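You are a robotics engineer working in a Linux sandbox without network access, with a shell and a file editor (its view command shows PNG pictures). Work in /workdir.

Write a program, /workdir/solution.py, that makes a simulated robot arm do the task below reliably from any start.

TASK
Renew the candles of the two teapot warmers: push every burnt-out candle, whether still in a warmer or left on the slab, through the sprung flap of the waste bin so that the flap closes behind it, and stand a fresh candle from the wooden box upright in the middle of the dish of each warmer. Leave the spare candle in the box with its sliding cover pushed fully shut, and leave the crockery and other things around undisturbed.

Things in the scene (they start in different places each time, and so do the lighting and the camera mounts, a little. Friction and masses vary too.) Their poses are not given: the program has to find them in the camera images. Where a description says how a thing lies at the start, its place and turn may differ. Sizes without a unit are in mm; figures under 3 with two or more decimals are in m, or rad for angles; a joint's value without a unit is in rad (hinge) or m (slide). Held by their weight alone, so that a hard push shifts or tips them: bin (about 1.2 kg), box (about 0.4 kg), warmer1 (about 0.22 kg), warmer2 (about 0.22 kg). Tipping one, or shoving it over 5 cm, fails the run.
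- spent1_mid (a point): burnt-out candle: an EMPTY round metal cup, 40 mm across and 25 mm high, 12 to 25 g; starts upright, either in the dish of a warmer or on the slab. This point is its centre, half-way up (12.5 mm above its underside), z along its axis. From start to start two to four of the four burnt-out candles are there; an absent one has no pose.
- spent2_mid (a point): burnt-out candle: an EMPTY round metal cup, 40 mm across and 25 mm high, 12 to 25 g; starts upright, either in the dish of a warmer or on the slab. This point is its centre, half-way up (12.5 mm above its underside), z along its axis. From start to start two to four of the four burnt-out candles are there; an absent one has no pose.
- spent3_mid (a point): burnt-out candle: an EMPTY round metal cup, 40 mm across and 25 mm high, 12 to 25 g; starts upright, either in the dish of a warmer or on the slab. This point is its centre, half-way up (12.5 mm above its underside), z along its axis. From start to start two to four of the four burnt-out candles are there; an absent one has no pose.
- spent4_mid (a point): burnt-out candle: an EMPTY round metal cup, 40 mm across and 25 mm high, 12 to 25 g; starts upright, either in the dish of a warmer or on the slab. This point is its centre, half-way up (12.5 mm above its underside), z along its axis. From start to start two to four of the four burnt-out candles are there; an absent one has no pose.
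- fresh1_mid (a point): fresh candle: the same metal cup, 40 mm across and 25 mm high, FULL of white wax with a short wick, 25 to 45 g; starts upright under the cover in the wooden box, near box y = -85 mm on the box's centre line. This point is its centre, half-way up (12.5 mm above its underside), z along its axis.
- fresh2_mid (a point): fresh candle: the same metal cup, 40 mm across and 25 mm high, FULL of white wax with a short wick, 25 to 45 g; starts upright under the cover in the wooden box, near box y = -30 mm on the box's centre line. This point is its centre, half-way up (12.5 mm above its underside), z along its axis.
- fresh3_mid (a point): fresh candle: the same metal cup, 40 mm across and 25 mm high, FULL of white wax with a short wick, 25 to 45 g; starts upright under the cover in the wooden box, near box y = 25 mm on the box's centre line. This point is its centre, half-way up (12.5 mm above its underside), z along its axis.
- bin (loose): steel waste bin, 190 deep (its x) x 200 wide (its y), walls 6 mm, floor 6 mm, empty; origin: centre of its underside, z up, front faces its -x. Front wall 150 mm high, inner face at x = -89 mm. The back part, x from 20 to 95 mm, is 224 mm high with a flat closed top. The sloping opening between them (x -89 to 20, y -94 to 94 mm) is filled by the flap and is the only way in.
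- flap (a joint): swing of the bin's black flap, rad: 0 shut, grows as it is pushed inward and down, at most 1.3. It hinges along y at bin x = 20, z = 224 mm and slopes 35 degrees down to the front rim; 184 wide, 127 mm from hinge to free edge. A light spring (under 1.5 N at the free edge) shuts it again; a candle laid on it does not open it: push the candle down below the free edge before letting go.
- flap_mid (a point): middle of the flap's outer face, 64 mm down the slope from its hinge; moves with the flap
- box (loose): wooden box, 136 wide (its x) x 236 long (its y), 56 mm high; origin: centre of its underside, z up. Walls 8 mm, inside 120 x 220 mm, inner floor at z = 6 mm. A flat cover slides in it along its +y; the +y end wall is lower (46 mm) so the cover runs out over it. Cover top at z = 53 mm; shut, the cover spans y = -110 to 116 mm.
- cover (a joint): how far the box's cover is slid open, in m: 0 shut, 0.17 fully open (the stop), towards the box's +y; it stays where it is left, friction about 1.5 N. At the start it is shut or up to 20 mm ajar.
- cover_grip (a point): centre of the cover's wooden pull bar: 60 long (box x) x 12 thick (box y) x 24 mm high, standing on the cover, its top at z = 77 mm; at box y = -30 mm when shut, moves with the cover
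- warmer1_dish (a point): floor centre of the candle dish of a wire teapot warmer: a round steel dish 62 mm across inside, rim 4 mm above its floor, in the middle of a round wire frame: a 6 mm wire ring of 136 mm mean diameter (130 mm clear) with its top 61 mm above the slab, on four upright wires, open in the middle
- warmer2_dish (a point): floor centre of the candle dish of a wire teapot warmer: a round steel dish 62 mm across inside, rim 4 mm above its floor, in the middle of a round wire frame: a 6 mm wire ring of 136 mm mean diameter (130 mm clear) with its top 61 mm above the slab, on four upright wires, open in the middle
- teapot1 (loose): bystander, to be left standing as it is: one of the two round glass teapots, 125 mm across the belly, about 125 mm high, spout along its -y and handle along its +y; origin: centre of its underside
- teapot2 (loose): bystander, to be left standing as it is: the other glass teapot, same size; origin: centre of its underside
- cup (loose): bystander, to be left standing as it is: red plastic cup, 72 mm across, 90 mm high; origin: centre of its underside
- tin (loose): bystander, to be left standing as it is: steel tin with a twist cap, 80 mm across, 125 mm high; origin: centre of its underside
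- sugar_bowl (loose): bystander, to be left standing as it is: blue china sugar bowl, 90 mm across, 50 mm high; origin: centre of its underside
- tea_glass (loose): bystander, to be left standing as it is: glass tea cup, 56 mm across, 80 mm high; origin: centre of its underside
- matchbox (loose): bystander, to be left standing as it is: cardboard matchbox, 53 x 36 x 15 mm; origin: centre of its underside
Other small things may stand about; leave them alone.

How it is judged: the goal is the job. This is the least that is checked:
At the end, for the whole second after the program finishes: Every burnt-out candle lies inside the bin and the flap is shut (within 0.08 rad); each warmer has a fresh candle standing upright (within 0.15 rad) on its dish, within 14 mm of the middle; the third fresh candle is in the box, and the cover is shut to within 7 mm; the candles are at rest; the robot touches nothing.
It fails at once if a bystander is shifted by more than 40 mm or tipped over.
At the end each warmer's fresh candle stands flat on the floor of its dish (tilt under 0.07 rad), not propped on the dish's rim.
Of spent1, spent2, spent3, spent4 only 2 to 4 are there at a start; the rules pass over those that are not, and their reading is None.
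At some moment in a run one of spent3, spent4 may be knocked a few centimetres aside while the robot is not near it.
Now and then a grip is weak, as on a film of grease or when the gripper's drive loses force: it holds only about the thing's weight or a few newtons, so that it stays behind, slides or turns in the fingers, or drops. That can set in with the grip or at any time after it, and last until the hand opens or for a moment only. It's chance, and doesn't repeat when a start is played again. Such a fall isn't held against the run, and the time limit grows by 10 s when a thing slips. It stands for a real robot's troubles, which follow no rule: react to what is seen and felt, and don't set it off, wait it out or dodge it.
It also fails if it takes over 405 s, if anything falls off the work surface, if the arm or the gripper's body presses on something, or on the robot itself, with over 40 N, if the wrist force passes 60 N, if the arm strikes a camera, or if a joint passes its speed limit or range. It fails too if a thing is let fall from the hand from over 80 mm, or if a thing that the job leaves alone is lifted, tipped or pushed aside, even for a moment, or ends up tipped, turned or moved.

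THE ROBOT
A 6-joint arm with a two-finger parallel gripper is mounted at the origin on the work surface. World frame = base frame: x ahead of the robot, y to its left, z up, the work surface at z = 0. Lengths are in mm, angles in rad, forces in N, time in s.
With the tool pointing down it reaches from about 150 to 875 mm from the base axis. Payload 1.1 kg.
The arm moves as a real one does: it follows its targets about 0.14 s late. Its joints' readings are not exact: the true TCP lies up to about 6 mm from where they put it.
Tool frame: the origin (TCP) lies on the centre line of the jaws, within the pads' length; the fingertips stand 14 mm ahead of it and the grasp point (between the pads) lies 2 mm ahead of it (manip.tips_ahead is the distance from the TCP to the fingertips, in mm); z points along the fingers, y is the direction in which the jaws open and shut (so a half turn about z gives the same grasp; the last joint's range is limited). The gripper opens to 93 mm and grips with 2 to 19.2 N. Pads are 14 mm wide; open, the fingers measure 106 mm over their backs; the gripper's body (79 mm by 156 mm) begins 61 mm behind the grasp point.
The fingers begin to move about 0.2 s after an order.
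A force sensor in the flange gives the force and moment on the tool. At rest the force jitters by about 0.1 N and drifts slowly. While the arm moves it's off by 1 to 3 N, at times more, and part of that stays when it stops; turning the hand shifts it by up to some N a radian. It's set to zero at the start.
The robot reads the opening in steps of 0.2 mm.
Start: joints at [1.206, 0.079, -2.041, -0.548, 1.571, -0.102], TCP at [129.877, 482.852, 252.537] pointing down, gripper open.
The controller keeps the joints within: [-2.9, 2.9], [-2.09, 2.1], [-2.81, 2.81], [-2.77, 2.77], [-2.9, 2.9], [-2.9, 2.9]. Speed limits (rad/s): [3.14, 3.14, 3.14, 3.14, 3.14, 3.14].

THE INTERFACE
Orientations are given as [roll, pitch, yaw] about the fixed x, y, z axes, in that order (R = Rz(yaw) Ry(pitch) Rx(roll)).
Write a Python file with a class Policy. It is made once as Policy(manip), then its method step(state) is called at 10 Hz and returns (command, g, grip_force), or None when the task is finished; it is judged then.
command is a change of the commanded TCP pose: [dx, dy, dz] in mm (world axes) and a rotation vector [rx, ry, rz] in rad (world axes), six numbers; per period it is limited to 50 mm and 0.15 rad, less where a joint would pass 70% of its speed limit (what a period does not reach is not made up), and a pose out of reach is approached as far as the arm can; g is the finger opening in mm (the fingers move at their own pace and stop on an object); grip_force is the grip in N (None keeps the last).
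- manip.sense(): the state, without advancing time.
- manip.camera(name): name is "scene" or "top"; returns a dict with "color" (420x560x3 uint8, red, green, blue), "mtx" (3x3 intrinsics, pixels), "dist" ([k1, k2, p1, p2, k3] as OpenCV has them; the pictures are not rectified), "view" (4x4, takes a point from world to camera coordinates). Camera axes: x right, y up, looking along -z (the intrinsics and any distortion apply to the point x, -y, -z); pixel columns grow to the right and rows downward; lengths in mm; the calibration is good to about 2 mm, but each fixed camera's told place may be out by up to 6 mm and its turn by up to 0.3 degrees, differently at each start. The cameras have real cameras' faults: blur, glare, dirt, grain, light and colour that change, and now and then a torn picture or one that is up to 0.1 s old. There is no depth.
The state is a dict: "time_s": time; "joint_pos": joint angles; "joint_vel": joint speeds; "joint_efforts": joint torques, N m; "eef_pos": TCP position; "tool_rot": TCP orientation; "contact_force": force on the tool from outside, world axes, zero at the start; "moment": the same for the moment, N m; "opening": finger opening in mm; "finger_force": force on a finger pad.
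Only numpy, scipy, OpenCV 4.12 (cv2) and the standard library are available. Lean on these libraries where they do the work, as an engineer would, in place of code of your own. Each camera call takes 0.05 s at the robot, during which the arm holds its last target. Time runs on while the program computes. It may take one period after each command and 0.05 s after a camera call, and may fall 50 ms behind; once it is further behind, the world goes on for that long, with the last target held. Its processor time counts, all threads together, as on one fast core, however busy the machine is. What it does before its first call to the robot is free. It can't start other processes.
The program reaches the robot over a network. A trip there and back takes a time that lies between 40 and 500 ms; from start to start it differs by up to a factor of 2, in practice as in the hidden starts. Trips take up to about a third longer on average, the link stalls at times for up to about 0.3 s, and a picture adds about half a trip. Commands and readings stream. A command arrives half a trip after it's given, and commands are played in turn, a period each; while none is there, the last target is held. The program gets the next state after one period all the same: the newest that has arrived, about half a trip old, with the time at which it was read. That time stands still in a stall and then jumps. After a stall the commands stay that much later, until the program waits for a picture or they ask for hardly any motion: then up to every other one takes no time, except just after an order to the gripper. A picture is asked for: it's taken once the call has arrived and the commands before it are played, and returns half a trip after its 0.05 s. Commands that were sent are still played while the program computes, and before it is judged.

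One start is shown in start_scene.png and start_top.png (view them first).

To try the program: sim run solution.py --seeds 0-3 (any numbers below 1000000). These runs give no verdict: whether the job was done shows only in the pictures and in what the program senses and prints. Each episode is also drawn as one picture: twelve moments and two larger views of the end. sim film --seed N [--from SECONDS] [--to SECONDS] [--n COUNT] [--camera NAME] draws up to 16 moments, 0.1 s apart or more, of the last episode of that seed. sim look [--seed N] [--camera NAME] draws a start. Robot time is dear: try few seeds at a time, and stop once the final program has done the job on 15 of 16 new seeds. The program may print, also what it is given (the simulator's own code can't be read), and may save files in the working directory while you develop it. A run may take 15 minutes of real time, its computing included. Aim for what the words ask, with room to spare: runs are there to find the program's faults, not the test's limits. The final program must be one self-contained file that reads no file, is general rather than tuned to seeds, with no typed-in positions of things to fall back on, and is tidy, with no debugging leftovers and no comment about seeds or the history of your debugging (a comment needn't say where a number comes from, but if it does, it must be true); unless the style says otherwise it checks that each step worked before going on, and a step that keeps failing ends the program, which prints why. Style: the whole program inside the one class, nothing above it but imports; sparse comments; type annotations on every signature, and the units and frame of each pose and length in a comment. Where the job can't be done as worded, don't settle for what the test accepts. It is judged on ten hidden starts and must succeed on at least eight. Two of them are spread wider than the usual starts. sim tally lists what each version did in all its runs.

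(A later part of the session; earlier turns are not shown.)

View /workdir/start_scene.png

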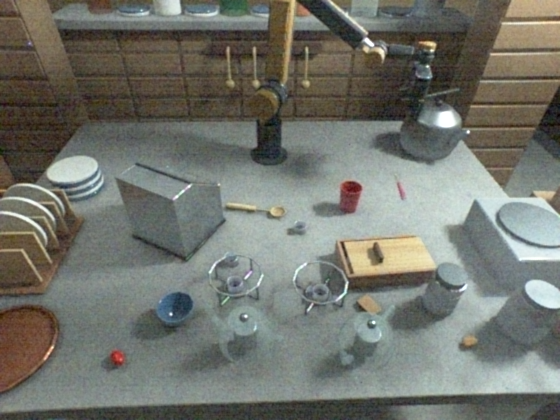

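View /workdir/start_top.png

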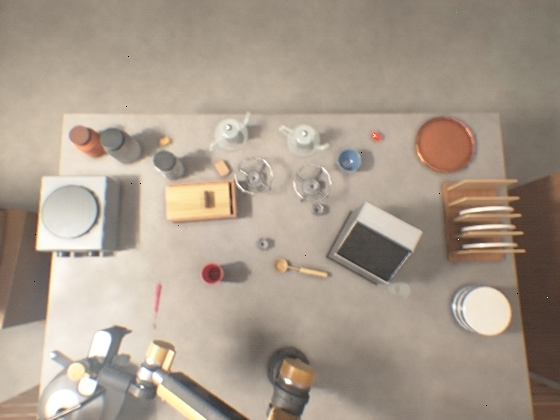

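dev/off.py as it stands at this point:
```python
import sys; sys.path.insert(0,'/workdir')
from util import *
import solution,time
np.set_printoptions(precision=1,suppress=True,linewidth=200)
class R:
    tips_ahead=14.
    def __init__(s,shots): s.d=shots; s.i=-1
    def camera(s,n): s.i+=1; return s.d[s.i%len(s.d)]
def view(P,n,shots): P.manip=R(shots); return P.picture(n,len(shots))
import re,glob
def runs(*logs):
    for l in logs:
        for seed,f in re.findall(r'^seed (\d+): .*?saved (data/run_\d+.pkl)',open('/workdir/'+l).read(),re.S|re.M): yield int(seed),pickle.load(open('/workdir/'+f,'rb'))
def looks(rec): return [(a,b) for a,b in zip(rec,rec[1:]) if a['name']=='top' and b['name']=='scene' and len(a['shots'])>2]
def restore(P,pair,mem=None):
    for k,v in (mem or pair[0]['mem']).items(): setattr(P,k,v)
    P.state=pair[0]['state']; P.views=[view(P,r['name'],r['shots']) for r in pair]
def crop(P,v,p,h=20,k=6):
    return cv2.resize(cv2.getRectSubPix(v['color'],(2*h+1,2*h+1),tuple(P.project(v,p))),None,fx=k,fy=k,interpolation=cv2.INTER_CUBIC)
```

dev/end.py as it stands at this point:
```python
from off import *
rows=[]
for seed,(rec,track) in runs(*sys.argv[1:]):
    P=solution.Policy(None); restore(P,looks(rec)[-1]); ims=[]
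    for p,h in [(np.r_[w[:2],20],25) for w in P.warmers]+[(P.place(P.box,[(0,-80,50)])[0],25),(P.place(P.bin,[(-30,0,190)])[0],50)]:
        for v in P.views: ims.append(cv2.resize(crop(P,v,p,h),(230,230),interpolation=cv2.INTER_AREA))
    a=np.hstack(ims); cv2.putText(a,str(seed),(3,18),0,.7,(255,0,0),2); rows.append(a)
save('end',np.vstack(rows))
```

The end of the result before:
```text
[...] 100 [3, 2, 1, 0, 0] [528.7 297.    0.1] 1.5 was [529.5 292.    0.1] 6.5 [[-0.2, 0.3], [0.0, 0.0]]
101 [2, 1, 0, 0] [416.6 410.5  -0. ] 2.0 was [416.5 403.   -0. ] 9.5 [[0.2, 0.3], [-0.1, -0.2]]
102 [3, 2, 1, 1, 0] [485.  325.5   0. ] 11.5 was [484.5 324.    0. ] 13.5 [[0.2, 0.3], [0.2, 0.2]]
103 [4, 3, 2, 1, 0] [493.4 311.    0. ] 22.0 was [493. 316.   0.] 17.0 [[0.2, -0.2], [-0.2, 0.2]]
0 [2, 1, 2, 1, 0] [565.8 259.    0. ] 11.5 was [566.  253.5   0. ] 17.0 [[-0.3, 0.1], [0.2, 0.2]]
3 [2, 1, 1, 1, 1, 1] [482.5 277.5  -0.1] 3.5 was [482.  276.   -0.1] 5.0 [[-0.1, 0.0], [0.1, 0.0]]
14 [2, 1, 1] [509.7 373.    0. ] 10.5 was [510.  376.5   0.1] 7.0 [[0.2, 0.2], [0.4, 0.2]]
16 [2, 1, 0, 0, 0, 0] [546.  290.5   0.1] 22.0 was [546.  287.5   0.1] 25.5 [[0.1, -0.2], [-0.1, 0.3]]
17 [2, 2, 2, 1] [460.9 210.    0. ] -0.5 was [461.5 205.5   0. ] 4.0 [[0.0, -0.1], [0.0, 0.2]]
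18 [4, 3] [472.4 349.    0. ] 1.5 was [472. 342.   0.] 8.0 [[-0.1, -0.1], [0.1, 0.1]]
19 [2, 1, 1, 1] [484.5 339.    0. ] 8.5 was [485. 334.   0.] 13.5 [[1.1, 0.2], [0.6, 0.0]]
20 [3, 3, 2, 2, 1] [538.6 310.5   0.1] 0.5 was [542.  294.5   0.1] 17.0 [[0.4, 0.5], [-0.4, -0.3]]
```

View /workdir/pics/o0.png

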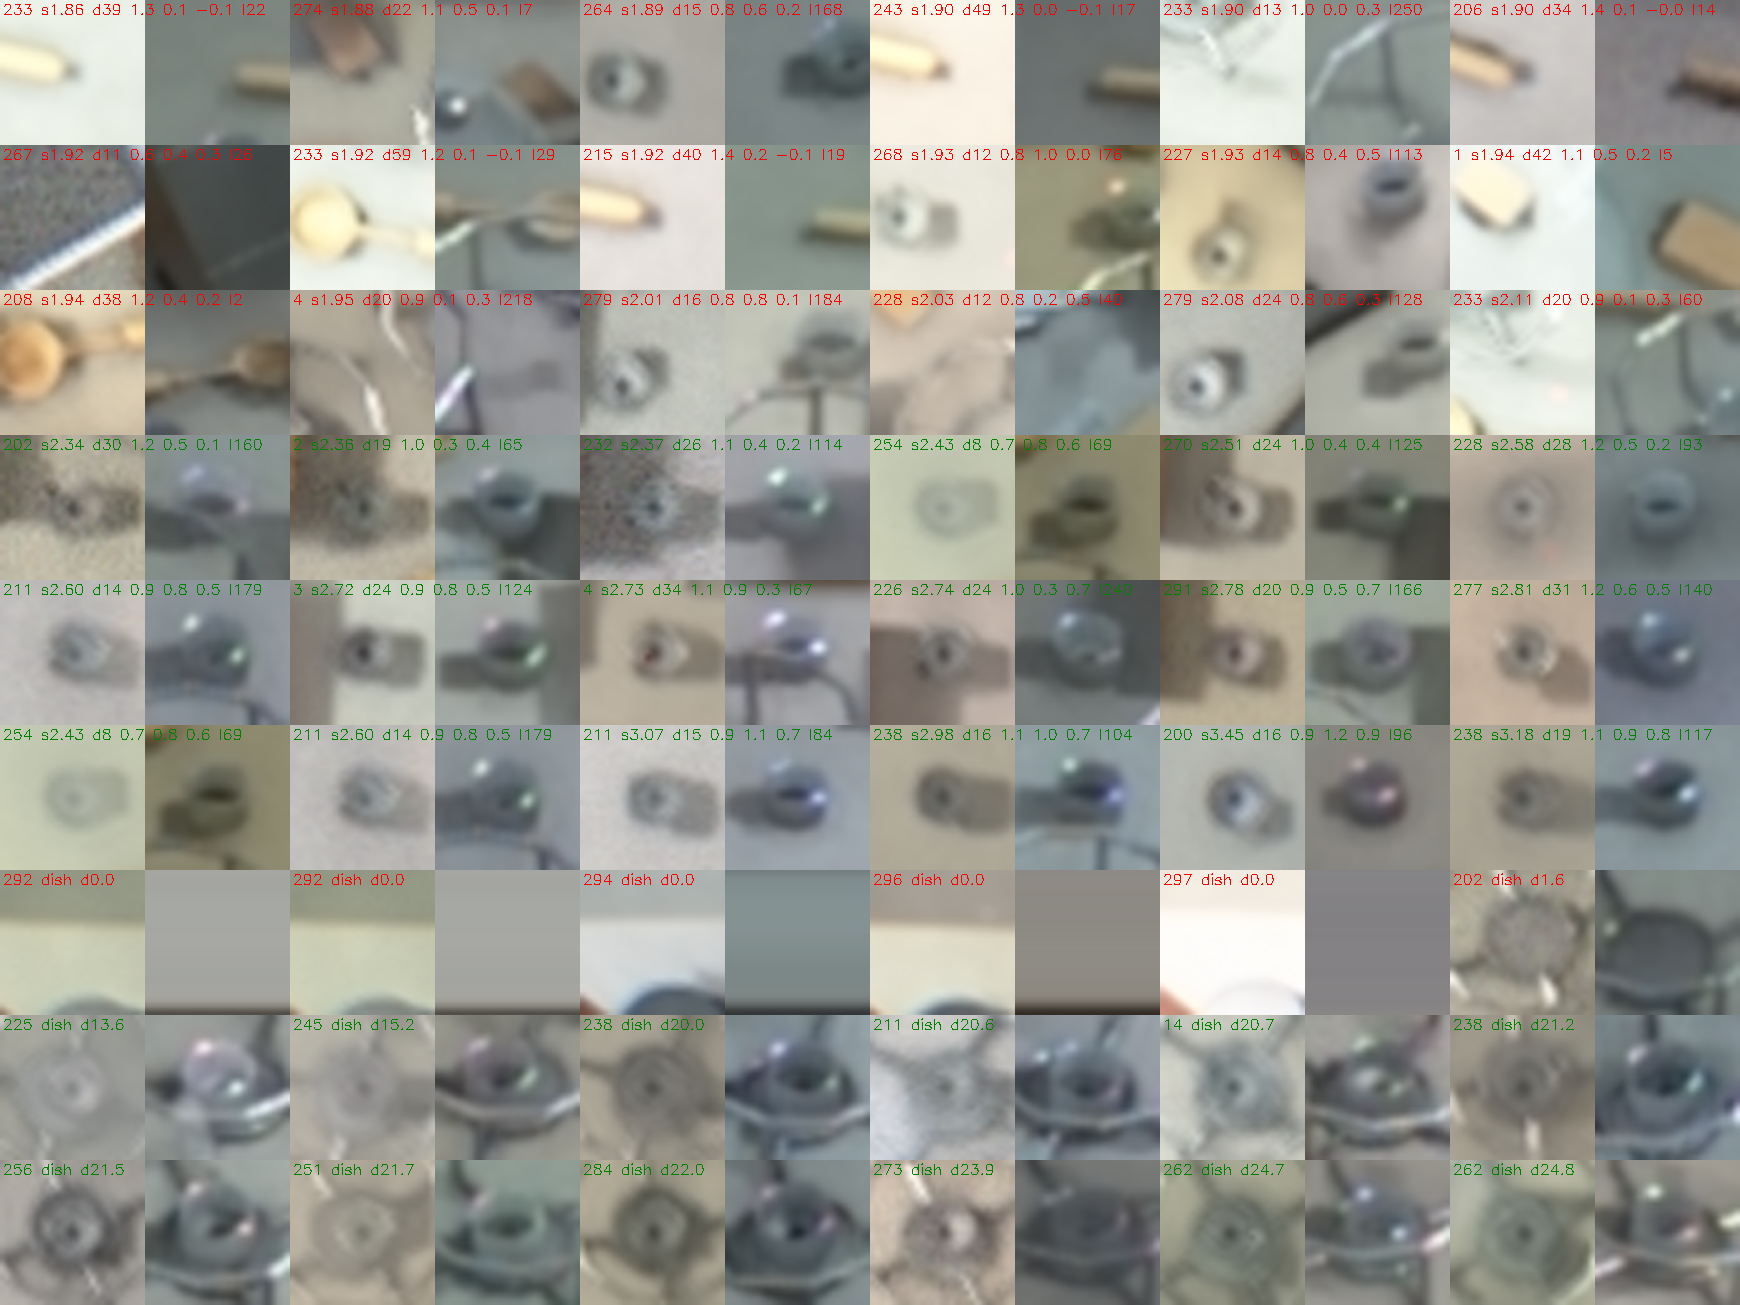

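```bash
cd /workdir; sim run dev/dbg.py --seeds 203,228,239,241,273,226 2>&1 | tee r7.log | grep -v -e 'push_through_flap True' -e 'pick True' -e 'put True' -e slide_cover
```

```text
seed 203: ran (161.95 s, 9.57 s of it while the program computed)
  peaks (forces smoothed over 0.04 s; joint_speed as a share of its limit): {'wrist_N': 19.24, 'joint_speed': 0.45}
  printed:
    2.2 survey [[557.62, -399.75, -0.76], [541.6, 323.0, -0.01], 25.0, [[594.5, 48.4, -0.54], [634.0, -123.5, 0.63]]] [[[805.75, -79.62], 64, 85], [[805.75, -79.62], 20, 130], [[787.0, 113.25], 64, 85], [[787.0, 113.25], 20, 130], [[706.0, 360.0], 41, 125], [[318.0, 244.0], 39, 93]] droop 0.0
    17.6 sight_hand [-5.5, 20.25]
    17.6 sight_hand None
    21.5 sight_hand [-3.25, 10.5]
    21.5 sight_hand [2.0, -2.0]
    24.3 sight_hand [-2.75, 9.25]
    24.3 sight_hand [2.5, -2.0]
    24.3 survey [[557.37, -397.75, -0.78], [547.07, 314.0, -0.01], 16.0, [[591.5, 50.5, -0.52], [630.0, -120.4, 0.64]]] [[[804.5, -81.25], 64, 85], [[804.5, -81.25], 20, 130], [[789.12, 108.88], 64, 85], [[789.12, 108.88], 20, 130], [[714.0, 350.0], 41, 125], [[316.0, 236.0], 39, 93]] droop -0.6
    31.1 find_spent [([350.5, -217.5], 0.0, None), ([495.5, 27.0], 0.0, None)]
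    31.1 grasp [ 350.5 -217.5   25. ] [1.14, 0.0, 66.0] room 100
    54.7 find_spent [([495.5, 27.0], 0.0, None)]
    54.7 grasp [495.5  27.   25. ] [0.05, 0.0, 66.0] room 19
    77.8 find_spent []
    94.4 box [[547.15, 322.0, -0.01], 122.5]
    94.4 find_stock [([545.3, 290.0], 6.0, None), ([547.8, 237.0], 6.0, None)]
    94.4 grasp [545.3 290.   31. ] [1.09, 0.0, 66.0] room 18
    105.5 grasp [591.5  50.5  29. ] [1.09, 0.0, 66.0] room 22
    116.5 box [[547.15, 322.0, -0.01], 122.5]
    116.5 fresh_in ([595.5, 56.0], 4.0, None)
    116.5 find_stock [([547.3, 237.5], 6.0, None)]
    116.5 grasp [547.3 237.5  31. ] [-1.59, 0.0, 66.0] room 17
    127.8 grasp [ 630.  -120.4   29. ] [0.71, 0.0, 66.0] room 22
    140.7 box [[547.15, 322.5, -0.01], 122.0]
    140.7 fresh_in ([595.5, 56.0], 4.0, None)
    140.7 fresh_in ([627.0, -122.5], 4.0, None)
    158.0 box [[547.14, 321.0, -0.01], 2.5]
    Done: burnt-out candles binned, both warmers renewed, cover shut.
    saved data/run_1799227808843906766.pkl
seed 228: ran (190.63 s, 32.09 s of it while the program computed)
  peaks (forces smoothed over 0.04 s; joint_speed as a share of its limit): {'wrist_N': 18.16, 'joint_speed': 0.48}
  printed:
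    2.3 survey [[483.19, -399.88, -0.73], [532.16, 323.54, 0.11], 10.5, [[595.8, 111.1, -0.14], [673.9, -76.5, -0.4]]] [[[815.88, 68.0], 64, 85], [[815.88, 68.0], 20, 130], [[852.5, -235.38], 64, 85], [[852.5, -235.38], 20, 130], [[712.0, 370.0], 41, 125], [[352.0, 226.0], 39, 93]] droop 0.0
    29.9 sight_hand [-2.5, 3.25]
    29.9 sight_hand [-9.5, 1.5]
    33.9 sight_hand [-2.5, -0.5]
    33.9 sight_hand [-7.0, 1.5]
    37.6 sight_hand [-4.25, -0.25]
    37.6 sight_hand [-10.0, 1.0]
    37.6 survey [[489.44, -400.38, -0.74], [536.16, 322.54, 0.11], 9.0, [[606.5, 109.2, -0.14], [676.5, -76.1, -0.37]]] [[[819.88, 67.38], 64, 85], [[819.88, 67.38], 20, 130], [[855.75, -235.25], 64, 85], [[855.75, -235.25], 20, 130], [[716.0, 368.0], 41, 125], [[358.0, 226.0], 39, 93]] droop -0.6
    55.8 find_spent [([430.0, -25.5], 0.0, None), ([679.5, -81.0], 4.0, None)]
    55.8 grasp [430.  -25.5  25. ] [0.04, 0.0, 66.0] room 76
    79.6 find_spent [([679.5, -81.0], 4.0, None)]
    79.6 grasp [679.5 -81.   29. ] [-0.32, 0.0, 66.0] room 18
    103.7 find_spent []
    121.6 box [[536.1, 323.03, 0.11], 129.0]
    121.6 find_stock [([541.8, 288.6], 6.0, None), ([550.9, 238.7], 6.0, None)]
    121.6 grasp [541.8 288.6  31. ] [-1.01, 0.0, 66.0] room 17
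    133.5 grasp [606.5 109.2  29. ] [-1.02, 0.0, 66.0] room 22
    144.2 box [[536.1, 323.03, 0.11], 129.5]
    144.2 fresh_in ([605.0, 109.2], 4.0, None)
    144.2 find_stock [([550.9, 238.7], 6.0, None)]
    144.2 grasp [550.9 238.7  31. ] [-1.49, 0.0, 66.0] room 12
    156.1 grasp [676.1 -76.1  29. ] [-1.51, 0.0, 66.0] room 22
    167.7 box [[536.16, 322.54, 0.11], 130.0]
    167.7 fresh_in ([605.1, 109.2], 4.0, None)
    167.7 fresh_in ([676.0, -76.6], 4.0, None)
    185.9 box [[536.21, 322.04, 0.11], 1.0]
    Done: burnt-out candles binned, both warmers renewed, cover shut.
    saved data/run_1799227848065476528.pkl
seed 239: ran (216.77 s, 10.98 s of it while the program computed)
  peaks (forces smoothed over 0.04 s; joint_speed as a share of its limit): {'wrist_N': 14.71, 'joint_speed': 0.47}
  printed:
    2.2 survey [[463.37, -406.25, -0.66], [508.11, 339.09, -0.12], 21.5, [[606.1, 55.4, -0.64], [556.0, -103.5, -0.21]]] [[[819.88, 136.62], 64, 85], [[819.88, 136.62], 20, 130], [[781.88, -108.75], 64, 85], [[781.88, -108.75], 20, 130], [[672.0, 352.0], 41, 125], [[304.0, 188.0], 39, 93]] droop 0.0
    20.2 sight_hand None
    20.2 sight_hand [-0.5, -6.0]
    24.9 sight_hand [0.75, -2.75]
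    24.9 sight_hand [-2.0, 0.0]
    28.9 sight_hand [1.25, -2.5]
    28.9 sight_hand [1.0, 2.5]
    28.9 survey [[467.5, -409.0, -0.66], [508.23, 344.08, -0.12], 22.5, [[607.6, 57.0, -0.64], [556.8, -105.0, -0.25]]] [[[823.12, 139.25], 64, 85], [[823.12, 139.25], 20, 130], [[784.5, -109.38], 64, 85], [[784.5, -109.38], 20, 130], [[672.0, 356.0], 41, 125], [[302.0, 190.0], 39, 93]] droop -0.6
    36.3 find_spent [([458.0, -47.5], 0.0, None), ([611.5, 54.5], 4.0, None), ([552.5, -108.5], 4.0, None)]
    36.3 grasp [458.  -47.5  25. ] [-0.8, 0.0, 66.0] room 32
    60.6 find_spent [([612.0, 54.5], 4.0, None), ([552.5, -108.5], 4.0, None)]
    60.6 grasp [612.   54.5  29. ] [-0.01, 0.0, 66.0] room 19
    86.2 find_spent [([552.5, -108.5], 4.0, None)]
    86.2 grasp [ 552.5 -108.5   29. ] [1.11, 0.0, 66.0] room 19
    98.8 pick False open 1.7
    101.3 find_spent [([551.5, -107.5], 4.0, None)]
    101.3 grasp [ 551.5 -107.5   29. ] [1.01, 0.0, 66.0] room 17
    126.2 find_spent []
    144.3 box [[510.54, 362.43, -0.12], 115.0]
    144.3 find_stock [([510.6, 329.4], 6.0, None), ([510.4, 276.5], 6.0, None)]
    144.3 grasp [510.6 329.4  31. ] [1.07, 0.0, 66.0] room 14
    156.9 grasp [608.   56.6  29. ] [1.09, 0.0, 66.0] room 22
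    168.2 box [[510.54, 362.43, -0.12], 115.0]
    168.2 fresh_in ([611.1, 60.0], 4.0, None)
    168.2 find_stock [([510.8, 277.6], 6.0, None)]
    168.2 grasp [510.8 277.6  31. ] [-1.4, 0.0, 66.0] room 7
    180.9 grasp [ 558.  -105.4   29. ] [-1.39, 0.0, 66.0] room 22
    192.8 box [[510.48, 361.94, -0.12], 115.5]
    192.8 fresh_in ([611.1, 60.0], 4.0, None)
    192.8 fresh_in ([559.1, -105.9], 4.0, None)
    211.4 box [[510.23, 359.95, -0.12], 0.0]
    Done: burnt-out candles binned, both warmers renewed, cover shut.
    saved data/run_1799227856340912275.pkl
seed 241: ran (186.77 s, 12.01 s of it while the program computed)
  peaks (forces smoothed over 0.04 s; joint_speed as a share of its limit): {'wrist_N': 19.03, 'joint_speed': 0.48}
  printed:
    2.3 survey [[383.56, -428.0, -0.63], [435.57, 377.5, -0.02], -2.0, [[646.2, -109.1, 0.39], [478.1, 74.1, 0.12]]] [[[806.62, -93.12], 64, 85], [[806.62, -93.12], 20, 130], [[809.25, 105.5], 64, 85], [[809.25, 105.5], 20, 130], [[728.0, 366.0], 41, 125], [[298.0, 202.0], 39, 93]] droop 0.0
    17.4 sight_hand None
    17.4 sight_hand [-9.0, -4.0]
    21.4 sight_hand [-2.5, 4.75]
    21.4 sight_hand None
    24.7 sight_hand [-1.25, 3.75]
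    24.7 sight_hand [-7.5, -2.5]
    24.7 survey [[390.87, -424.5, -0.65], [447.99, 377.5, -0.02], -1.5, [[653.1, -105.2, 0.39], [486.1, 76.4, 0.16]]] [[[813.88, -91.25], 64, 85], [[813.88, -91.25], 20, 130], [[816.5, 107.38], 64, 85], [[816.5, 107.38], 20, 130], [[736.0, 364.0], 41, 125], [[304.0, 204.0], 39, 93]] droop -0.5
    31.5 find_spent [([420.0, 136.0], 0.0, None), ([654.5, -109.0], 4.0, None), ([488.0, 78.0], 4.0, None)]
    31.5 grasp [420. 136.  25.] [-0.69, 0.0, 66.0] room 11
    55.9 find_spent [([654.0, -108.5], 4.0, None), ([488.0, 78.0], 4.0, None)]
    55.9 grasp [ 654.  -108.5   29. ] [0.04, 0.0, 66.0] room 20
    79.3 find_spent [([486.0, 78.0], 4.0, None)]
    79.3 grasp [486.  78.  29.] [-0.04, 0.0, 66.0] room 20
    102.8 find_spent []
    120.6 box [[447.93, 374.0, -0.02], 137.5]
    120.6 find_stock [([439.0, 346.6], 6.0, None), ([441.6, 286.6], 6.0, None)]
    120.6 grasp [439.  346.6  31. ] [-0.83, 0.0, 66.0] room 16
    131.6 grasp [484.2  76.8  29. ] [-0.84, 0.0, 66.0] room 22
    142.3 box [[447.93, 374.0, -0.02], 136.5]
    142.3 fresh_in ([483.0, 77.4], 4.0, None)
    142.3 find_stock [([439.6, 287.1], 6.0, None)]
    142.3 grasp [439.6 287.1  31. ] [1.58, 0.0, 66.0] room 11
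    153.3 grasp [ 652.  -106.1   29. ] [0.44, 0.0, 66.0] room 22
    165.5 box [[447.96, 375.5, -0.02], 135.0]
    165.5 fresh_in ([483.3, 77.0], 4.0, None)
    165.5 fresh_in ([654.5, -105.1], 4.0, None)
    182.8 box [[447.96, 375.5, -0.02], -2.0]
    Done: burnt-out candles binned, both warmers renewed, cover shut.
    saved data/run_1799227840524087758.pkl
seed 273: ran (123.34 s, 8.89 s of it while the program computed)
  peaks (forces smoothed over 0.04 s; joint_speed as a share of its limit): {'wrist_N': 27.18, 'joint_speed': 0.46}
  printed:
    2.3 survey [[365.81, -374.81, -0.37], [563.9, 339.5, -0.02], 11.0, [[600.9, 34.7, 0.46], [608.6, -137.1, 0.31]]] [[[791.38, -97.25], 64, 85], [[791.38, -97.25], 20, 130], [[774.62, 95.38], 64, 85], [[774.62, 95.38], 20, 130], [[738.0, 360.0], 41, 125], [[304.0, 194.0], 39, 93]] droop 0.0
    17.5 sight_hand [-5.75, 0.0]
    17.5 sight_hand [-15.0, 0.0]
    21.6 sight_hand [-3.5, 0.0]
    21.6 sight_hand [-12.0, -2.0]
    25.4 sight_hand [-1.0, 0.0]
    25.4 sight_hand [-14.0, -1.5]
    25.4 survey [[374.18, -374.68, -0.36], [570.9, 338.0, -0.02], 12.5, [[609.5, 35.7, 0.45], [617.0, -135.5, 0.32]]] [[[800.62, -95.25], 64, 85], [[800.62, -95.25], 20, 130], [[785.12, 96.0], 64, 85], [[785.12, 96.0], 20, 130], [[748.0, 360.0], 41, 125], [[312.0, 196.0], 39, 93]] droop -0.6
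    32.0 find_spent [([481.5, 122.5], 0.0, None), ([500.0, -142.0], 0.0, None), ([613.0, 36.5], 4.0, None), ([611.0, -136.5], 4.0, None)]
    32.0 grasp [481.5 122.5  25. ] [0.05, 0.0, 66.0] room 46
    55.6 find_spent [([499.5, -143.0], 0.0, None), ([613.0, 39.5], 4.0, None), ([611.5, -136.0], 4.0, None)]
    55.6 grasp [ 499.5 -143.    25. ] [0.02, 0.0, 66.0] room 39
    78.5 find_spent [([613.0, 39.0], 4.0, None), ([612.0, -136.0], 4.0, None)]
    78.5 grasp [613.  39.  29.] [-0.04, 0.0, 66.0] room 18
    102.3 find_spent [([611.5, -135.5], 4.0, None)]
    102.3 grasp [ 611.5 -135.5   29. ] [-0.02, 0.0, 66.0] room 21
    Stopped: the hand was blocked on its way into the bin
    saved data/run_1799227913908880454.pkl
seed 226: ran (191.74 s, 11.15 s of it while the program computed)
  peaks (forces smoothed over 0.04 s; joint_speed as a share of its limit): {'wrist_N': 19.35, 'joint_speed': 0.46}
  printed:
    2.2 survey [[574.18, -377.93, -0.41], [528.76, 160.61, -0.12], 18.0, [[697.5, 63.2, 0.12], [661.2, -142.4, -0.02]]] [[[821.38, -131.25], 64, 85], [[821.38, -131.25], 20, 130], [[803.38, 226.88], 64, 85], [[803.38, 226.88], 20, 130], [[738.0, 478.0], 41, 125], [[360.0, 262.0], 39, 93]] droop 0.0
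    17.2 sight_hand [1.5, 0.25]
    17.2 sight_hand [-7.5, 3.5]
    20.5 sight_hand [3.5, 2.25]
    20.5 sight_hand [-5.0, 3.0]
    23.8 sight_hand [3.5, 0.5]
    23.8 sight_hand [-7.5, 4.0]
    23.8 survey [[572.19, -380.88, -0.42], [527.89, 159.01, -0.12], 18.0, [[697.7, 61.1, 0.12], [663.0, -148.2, -0.02]]] [[[824.0, -134.62], 64, 85], [[824.0, -134.62], 20, 130], [[804.5, 224.88], 64, 85], [[804.5, 224.88], 20, 130], [[736.0, 482.0], 41, 125], [[364.0, 262.0], 39, 93]] droop -0.4
    30.5 find_spent [([424.5, -131.5], 0.0, None), ([554.5, -20.0], 0.0, None), ([660.0, -143.0], 4.0, None)]
    30.5 grasp [ 424.5 -131.5   25. ] [-0.0, 0.0, 66.0] room 91
    52.8 find_spent [([554.5, -20.0], 0.0, None), ([660.0, -143.0], 4.0, None)]
    52.8 grasp [554.5 -20.   25. ] [0.56, 0.0, 66.0] room 20
    63.6 pick False open 0.4
    65.8 find_spent [([553.0, -20.5], 0.0, None), ([660.0, -143.0], 4.0, None)]
    65.8 grasp [553.  -20.5  25. ] [0.46, 0.0, 66.0] room 18
    89.2 find_spent [([660.0, -143.0], 4.0, None)]
    89.2 grasp [ 660. -143.   29.] [-0.31, 0.0, 66.0] room 18
    112.3 find_spent []
    127.9 box [[528.92, 167.95, -0.12], 123.5]
    127.9 find_stock [([530.3, 137.0], 6.0, None), ([528.9, 85.5], 6.0, None)]
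    127.9 grasp [530.3 137.   31. ] [-1.15, 0.0, 66.0] room 15
    138.8 grasp [697.7  61.1  29. ] [-1.31, 0.0, 66.0] room 22
    149.6 box [[528.92, 167.95, -0.12], 124.0]
    149.6 fresh_in ([697.3, 62.0], 4.0, None)
    149.6 find_stock [([528.4, 85.5], 6.0, None)]
    149.6 grasp [528.4  85.5  31. ] [1.16, 0.0, 66.0] room 9
    160.4 grasp [ 663.  -148.2   29. ] [0.38, 0.0, 66.0] room 22
    171.6 box [[528.86, 167.45, -0.12], 124.5]
    171.6 fresh_in ([697.4, 62.0], 4.0, None)
    171.6 fresh_in ([663.0, -149.7], 4.0, None)
    187.8 box [[528.86, 167.45, -0.12], -1.5]
    Done: burnt-out candles binned, both warmers renewed, cover shut.
    saved data/run_1799228001624349295.pkl
seed 203 drawn, picture: /workdir/pics/film_150_203.png
seed 226 drawn, picture: /workdir/pics/film_150_226.png
seed 228 drawn, picture: /workdir/pics/film_150_228.png
seed 239 drawn, picture: /workdir/pics/film_150_239.png
seed 241 drawn, picture: /workdir/pics/film_150_241.png
seed 273 drawn, picture: /workdir/pics/film_150_273.png
6 run
```

```bash
cd /workdir/dev; cat > t34.py <<'E'
from off import *
ims=[]; 
for seed,(rec,track) in runs(*sys.argv[1:]):
    P=solution.Policy(None); L=looks(rec); restore(P,L[0]); P.first=P.views; o=[]
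    for i,r in enumerate([r for r in rec if len(r['shots'])==2 and r['name']=='top'][:3]):
        P.state=r['state']; P.droop=r['mem']['droop']; v=view(P,'top',r['shots']); sh=P.sight_hand(v); t=P.tcp(); z=t[2]+142
        end=np.r_[[[22,30,z]],P.circle(22,z,16)[:9]+[0,56,0],[[-22,30,z]]]; m=P.trace([end,end*[1,-1,1]],5)
        p,q=P.fit([(v,'groove',m)],[*t[:2],0],(2,2,0),11); o.append((np.round(p[:2]-t[:2],1).tolist(),round(q,2)))
        if i==0:
            c=np.r_[t[:2],z]; a=crop(P,v,c,50,4); c0=P.project(v,c)
            for u in P.project(v,P.place(p,m[:,0])): cv2.circle(a,tuple(((u-c0+50.5)*4).astype(int).tolist()),1,(255,0,0),-1)
            cv2.putText(a,f'{seed} {q:.2f}',(3,18),0,.6,(255,0,0),2); ims.append(a)
    print(seed,o)
save('o0',grid(ims[:12],4))
E
python3 t34.py r7.log r5.log r2.log r1.log r3.log r4.log; python3 end.py r7.log
```

View /workdir/pics/o0.png

View /workdir/pics/end.png

```text
203 [([-5.5, 20.2], 0.84), ([-3.2, 10.5], 1.27), ([-2.8, 9.2], 1.25)]
228 [([-2.5, 3.2], 0.82), ([-2.5, -0.5], 1.16), ([-4.2, -0.2], 1.15)]
239 [([2.5, -5.8], 0.54), ([0.8, -2.8], 0.91), ([1.2, -2.5], 0.9)]
241 [([-6.2, 0.0], 0.35), ([-2.5, 5.0], 0.89), ([-1.2, 3.8], 1.18)]
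273 [([-5.8, 0.0], 0.65), ([-3.5, 0.0], 1.28), ([-1.0, 0.0], 1.54)]
226 [([1.5, 0.2], 1.19), ([3.5, 2.2], 1.15), ([3.5, 0.5], 1.2)]
100 [([-4.8, -6.8], 1.26), ([-4.0, -5.2], 1.37), ([-4.2, -6.2], 1.3)]
101 [([-3.8, 2.8], 0.63), ([-1.5, 2.8], 1.33), ([-1.2, 3.5], 1.37)]
102 [([0.2, 3.8], 0.8), ([3.2, 6.0], 1.41), ([3.5, 6.0], 1.39)]
103 [([0.5, 20.5], 0.51), ([-1.2, 12.2], 0.92), ([-0.8, 12.2], 1.4)]
1 [([-6.5, 8.5], 1.2), ([-6.2, 10.0], 0.86), ([-4.2, 10.2], 1.14)]
2 [([4.2, 4.5], 1.14), ([5.5, 3.5], 1.15), ([3.2, 4.2], 0.89)]
9 [([3.5, -1.0], 0.68), ([5.5, 4.7], 0.88), ([4.5, 5.2], 1.25)]
11 [([-7.8, -1.8], 0.33), ([-8.0, 2.5], 1.05), ([-7.5, 1.5], 0.99)]
4 [([-6.8, 2.0], 1.25), ([-6.2, 2.2], 1.27), ([-5.8, 3.8], 1.24)]
0 [([3.0, 5.2], 1.11), ([2.8, 2.8], 1.22), ([2.0, 3.5], 1.31)]
3 [([-1.5, 1.2], 1.09), ([0.5, -0.2], 1.25), ([-0.8, 0.0], 1.45)]
14 [([-8.8, 3.5], 0.55), ([-3.0, 7.8], 1.28), ([-3.2, 7.5], 1.3)]
16 [([-4.2, -3.2], 1.21), ([-4.0, -3.5], 0.9), ([-5.5, -2.2], 1.34)]
17 [([-8.8, 7.2], 1.31), ([-8.2, 7.5], 1.34), ([-8.2, 8.0], 1.35)]
18 [([-2.5, -2.8], 0.6), ([-2.2, 3.0], 1.06), ([-0.2, 3.5], 1.08)]
19 [([2.8, 14.2], 0.48), ([2.0, 9.2], 1.31), ([2.0, 9.0], 1.56)]
20 [([-3.5, -1.8], 0.87), ([-2.2, -1.5], 1.11), ([-2.2, -1.0], 1.38)]
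```

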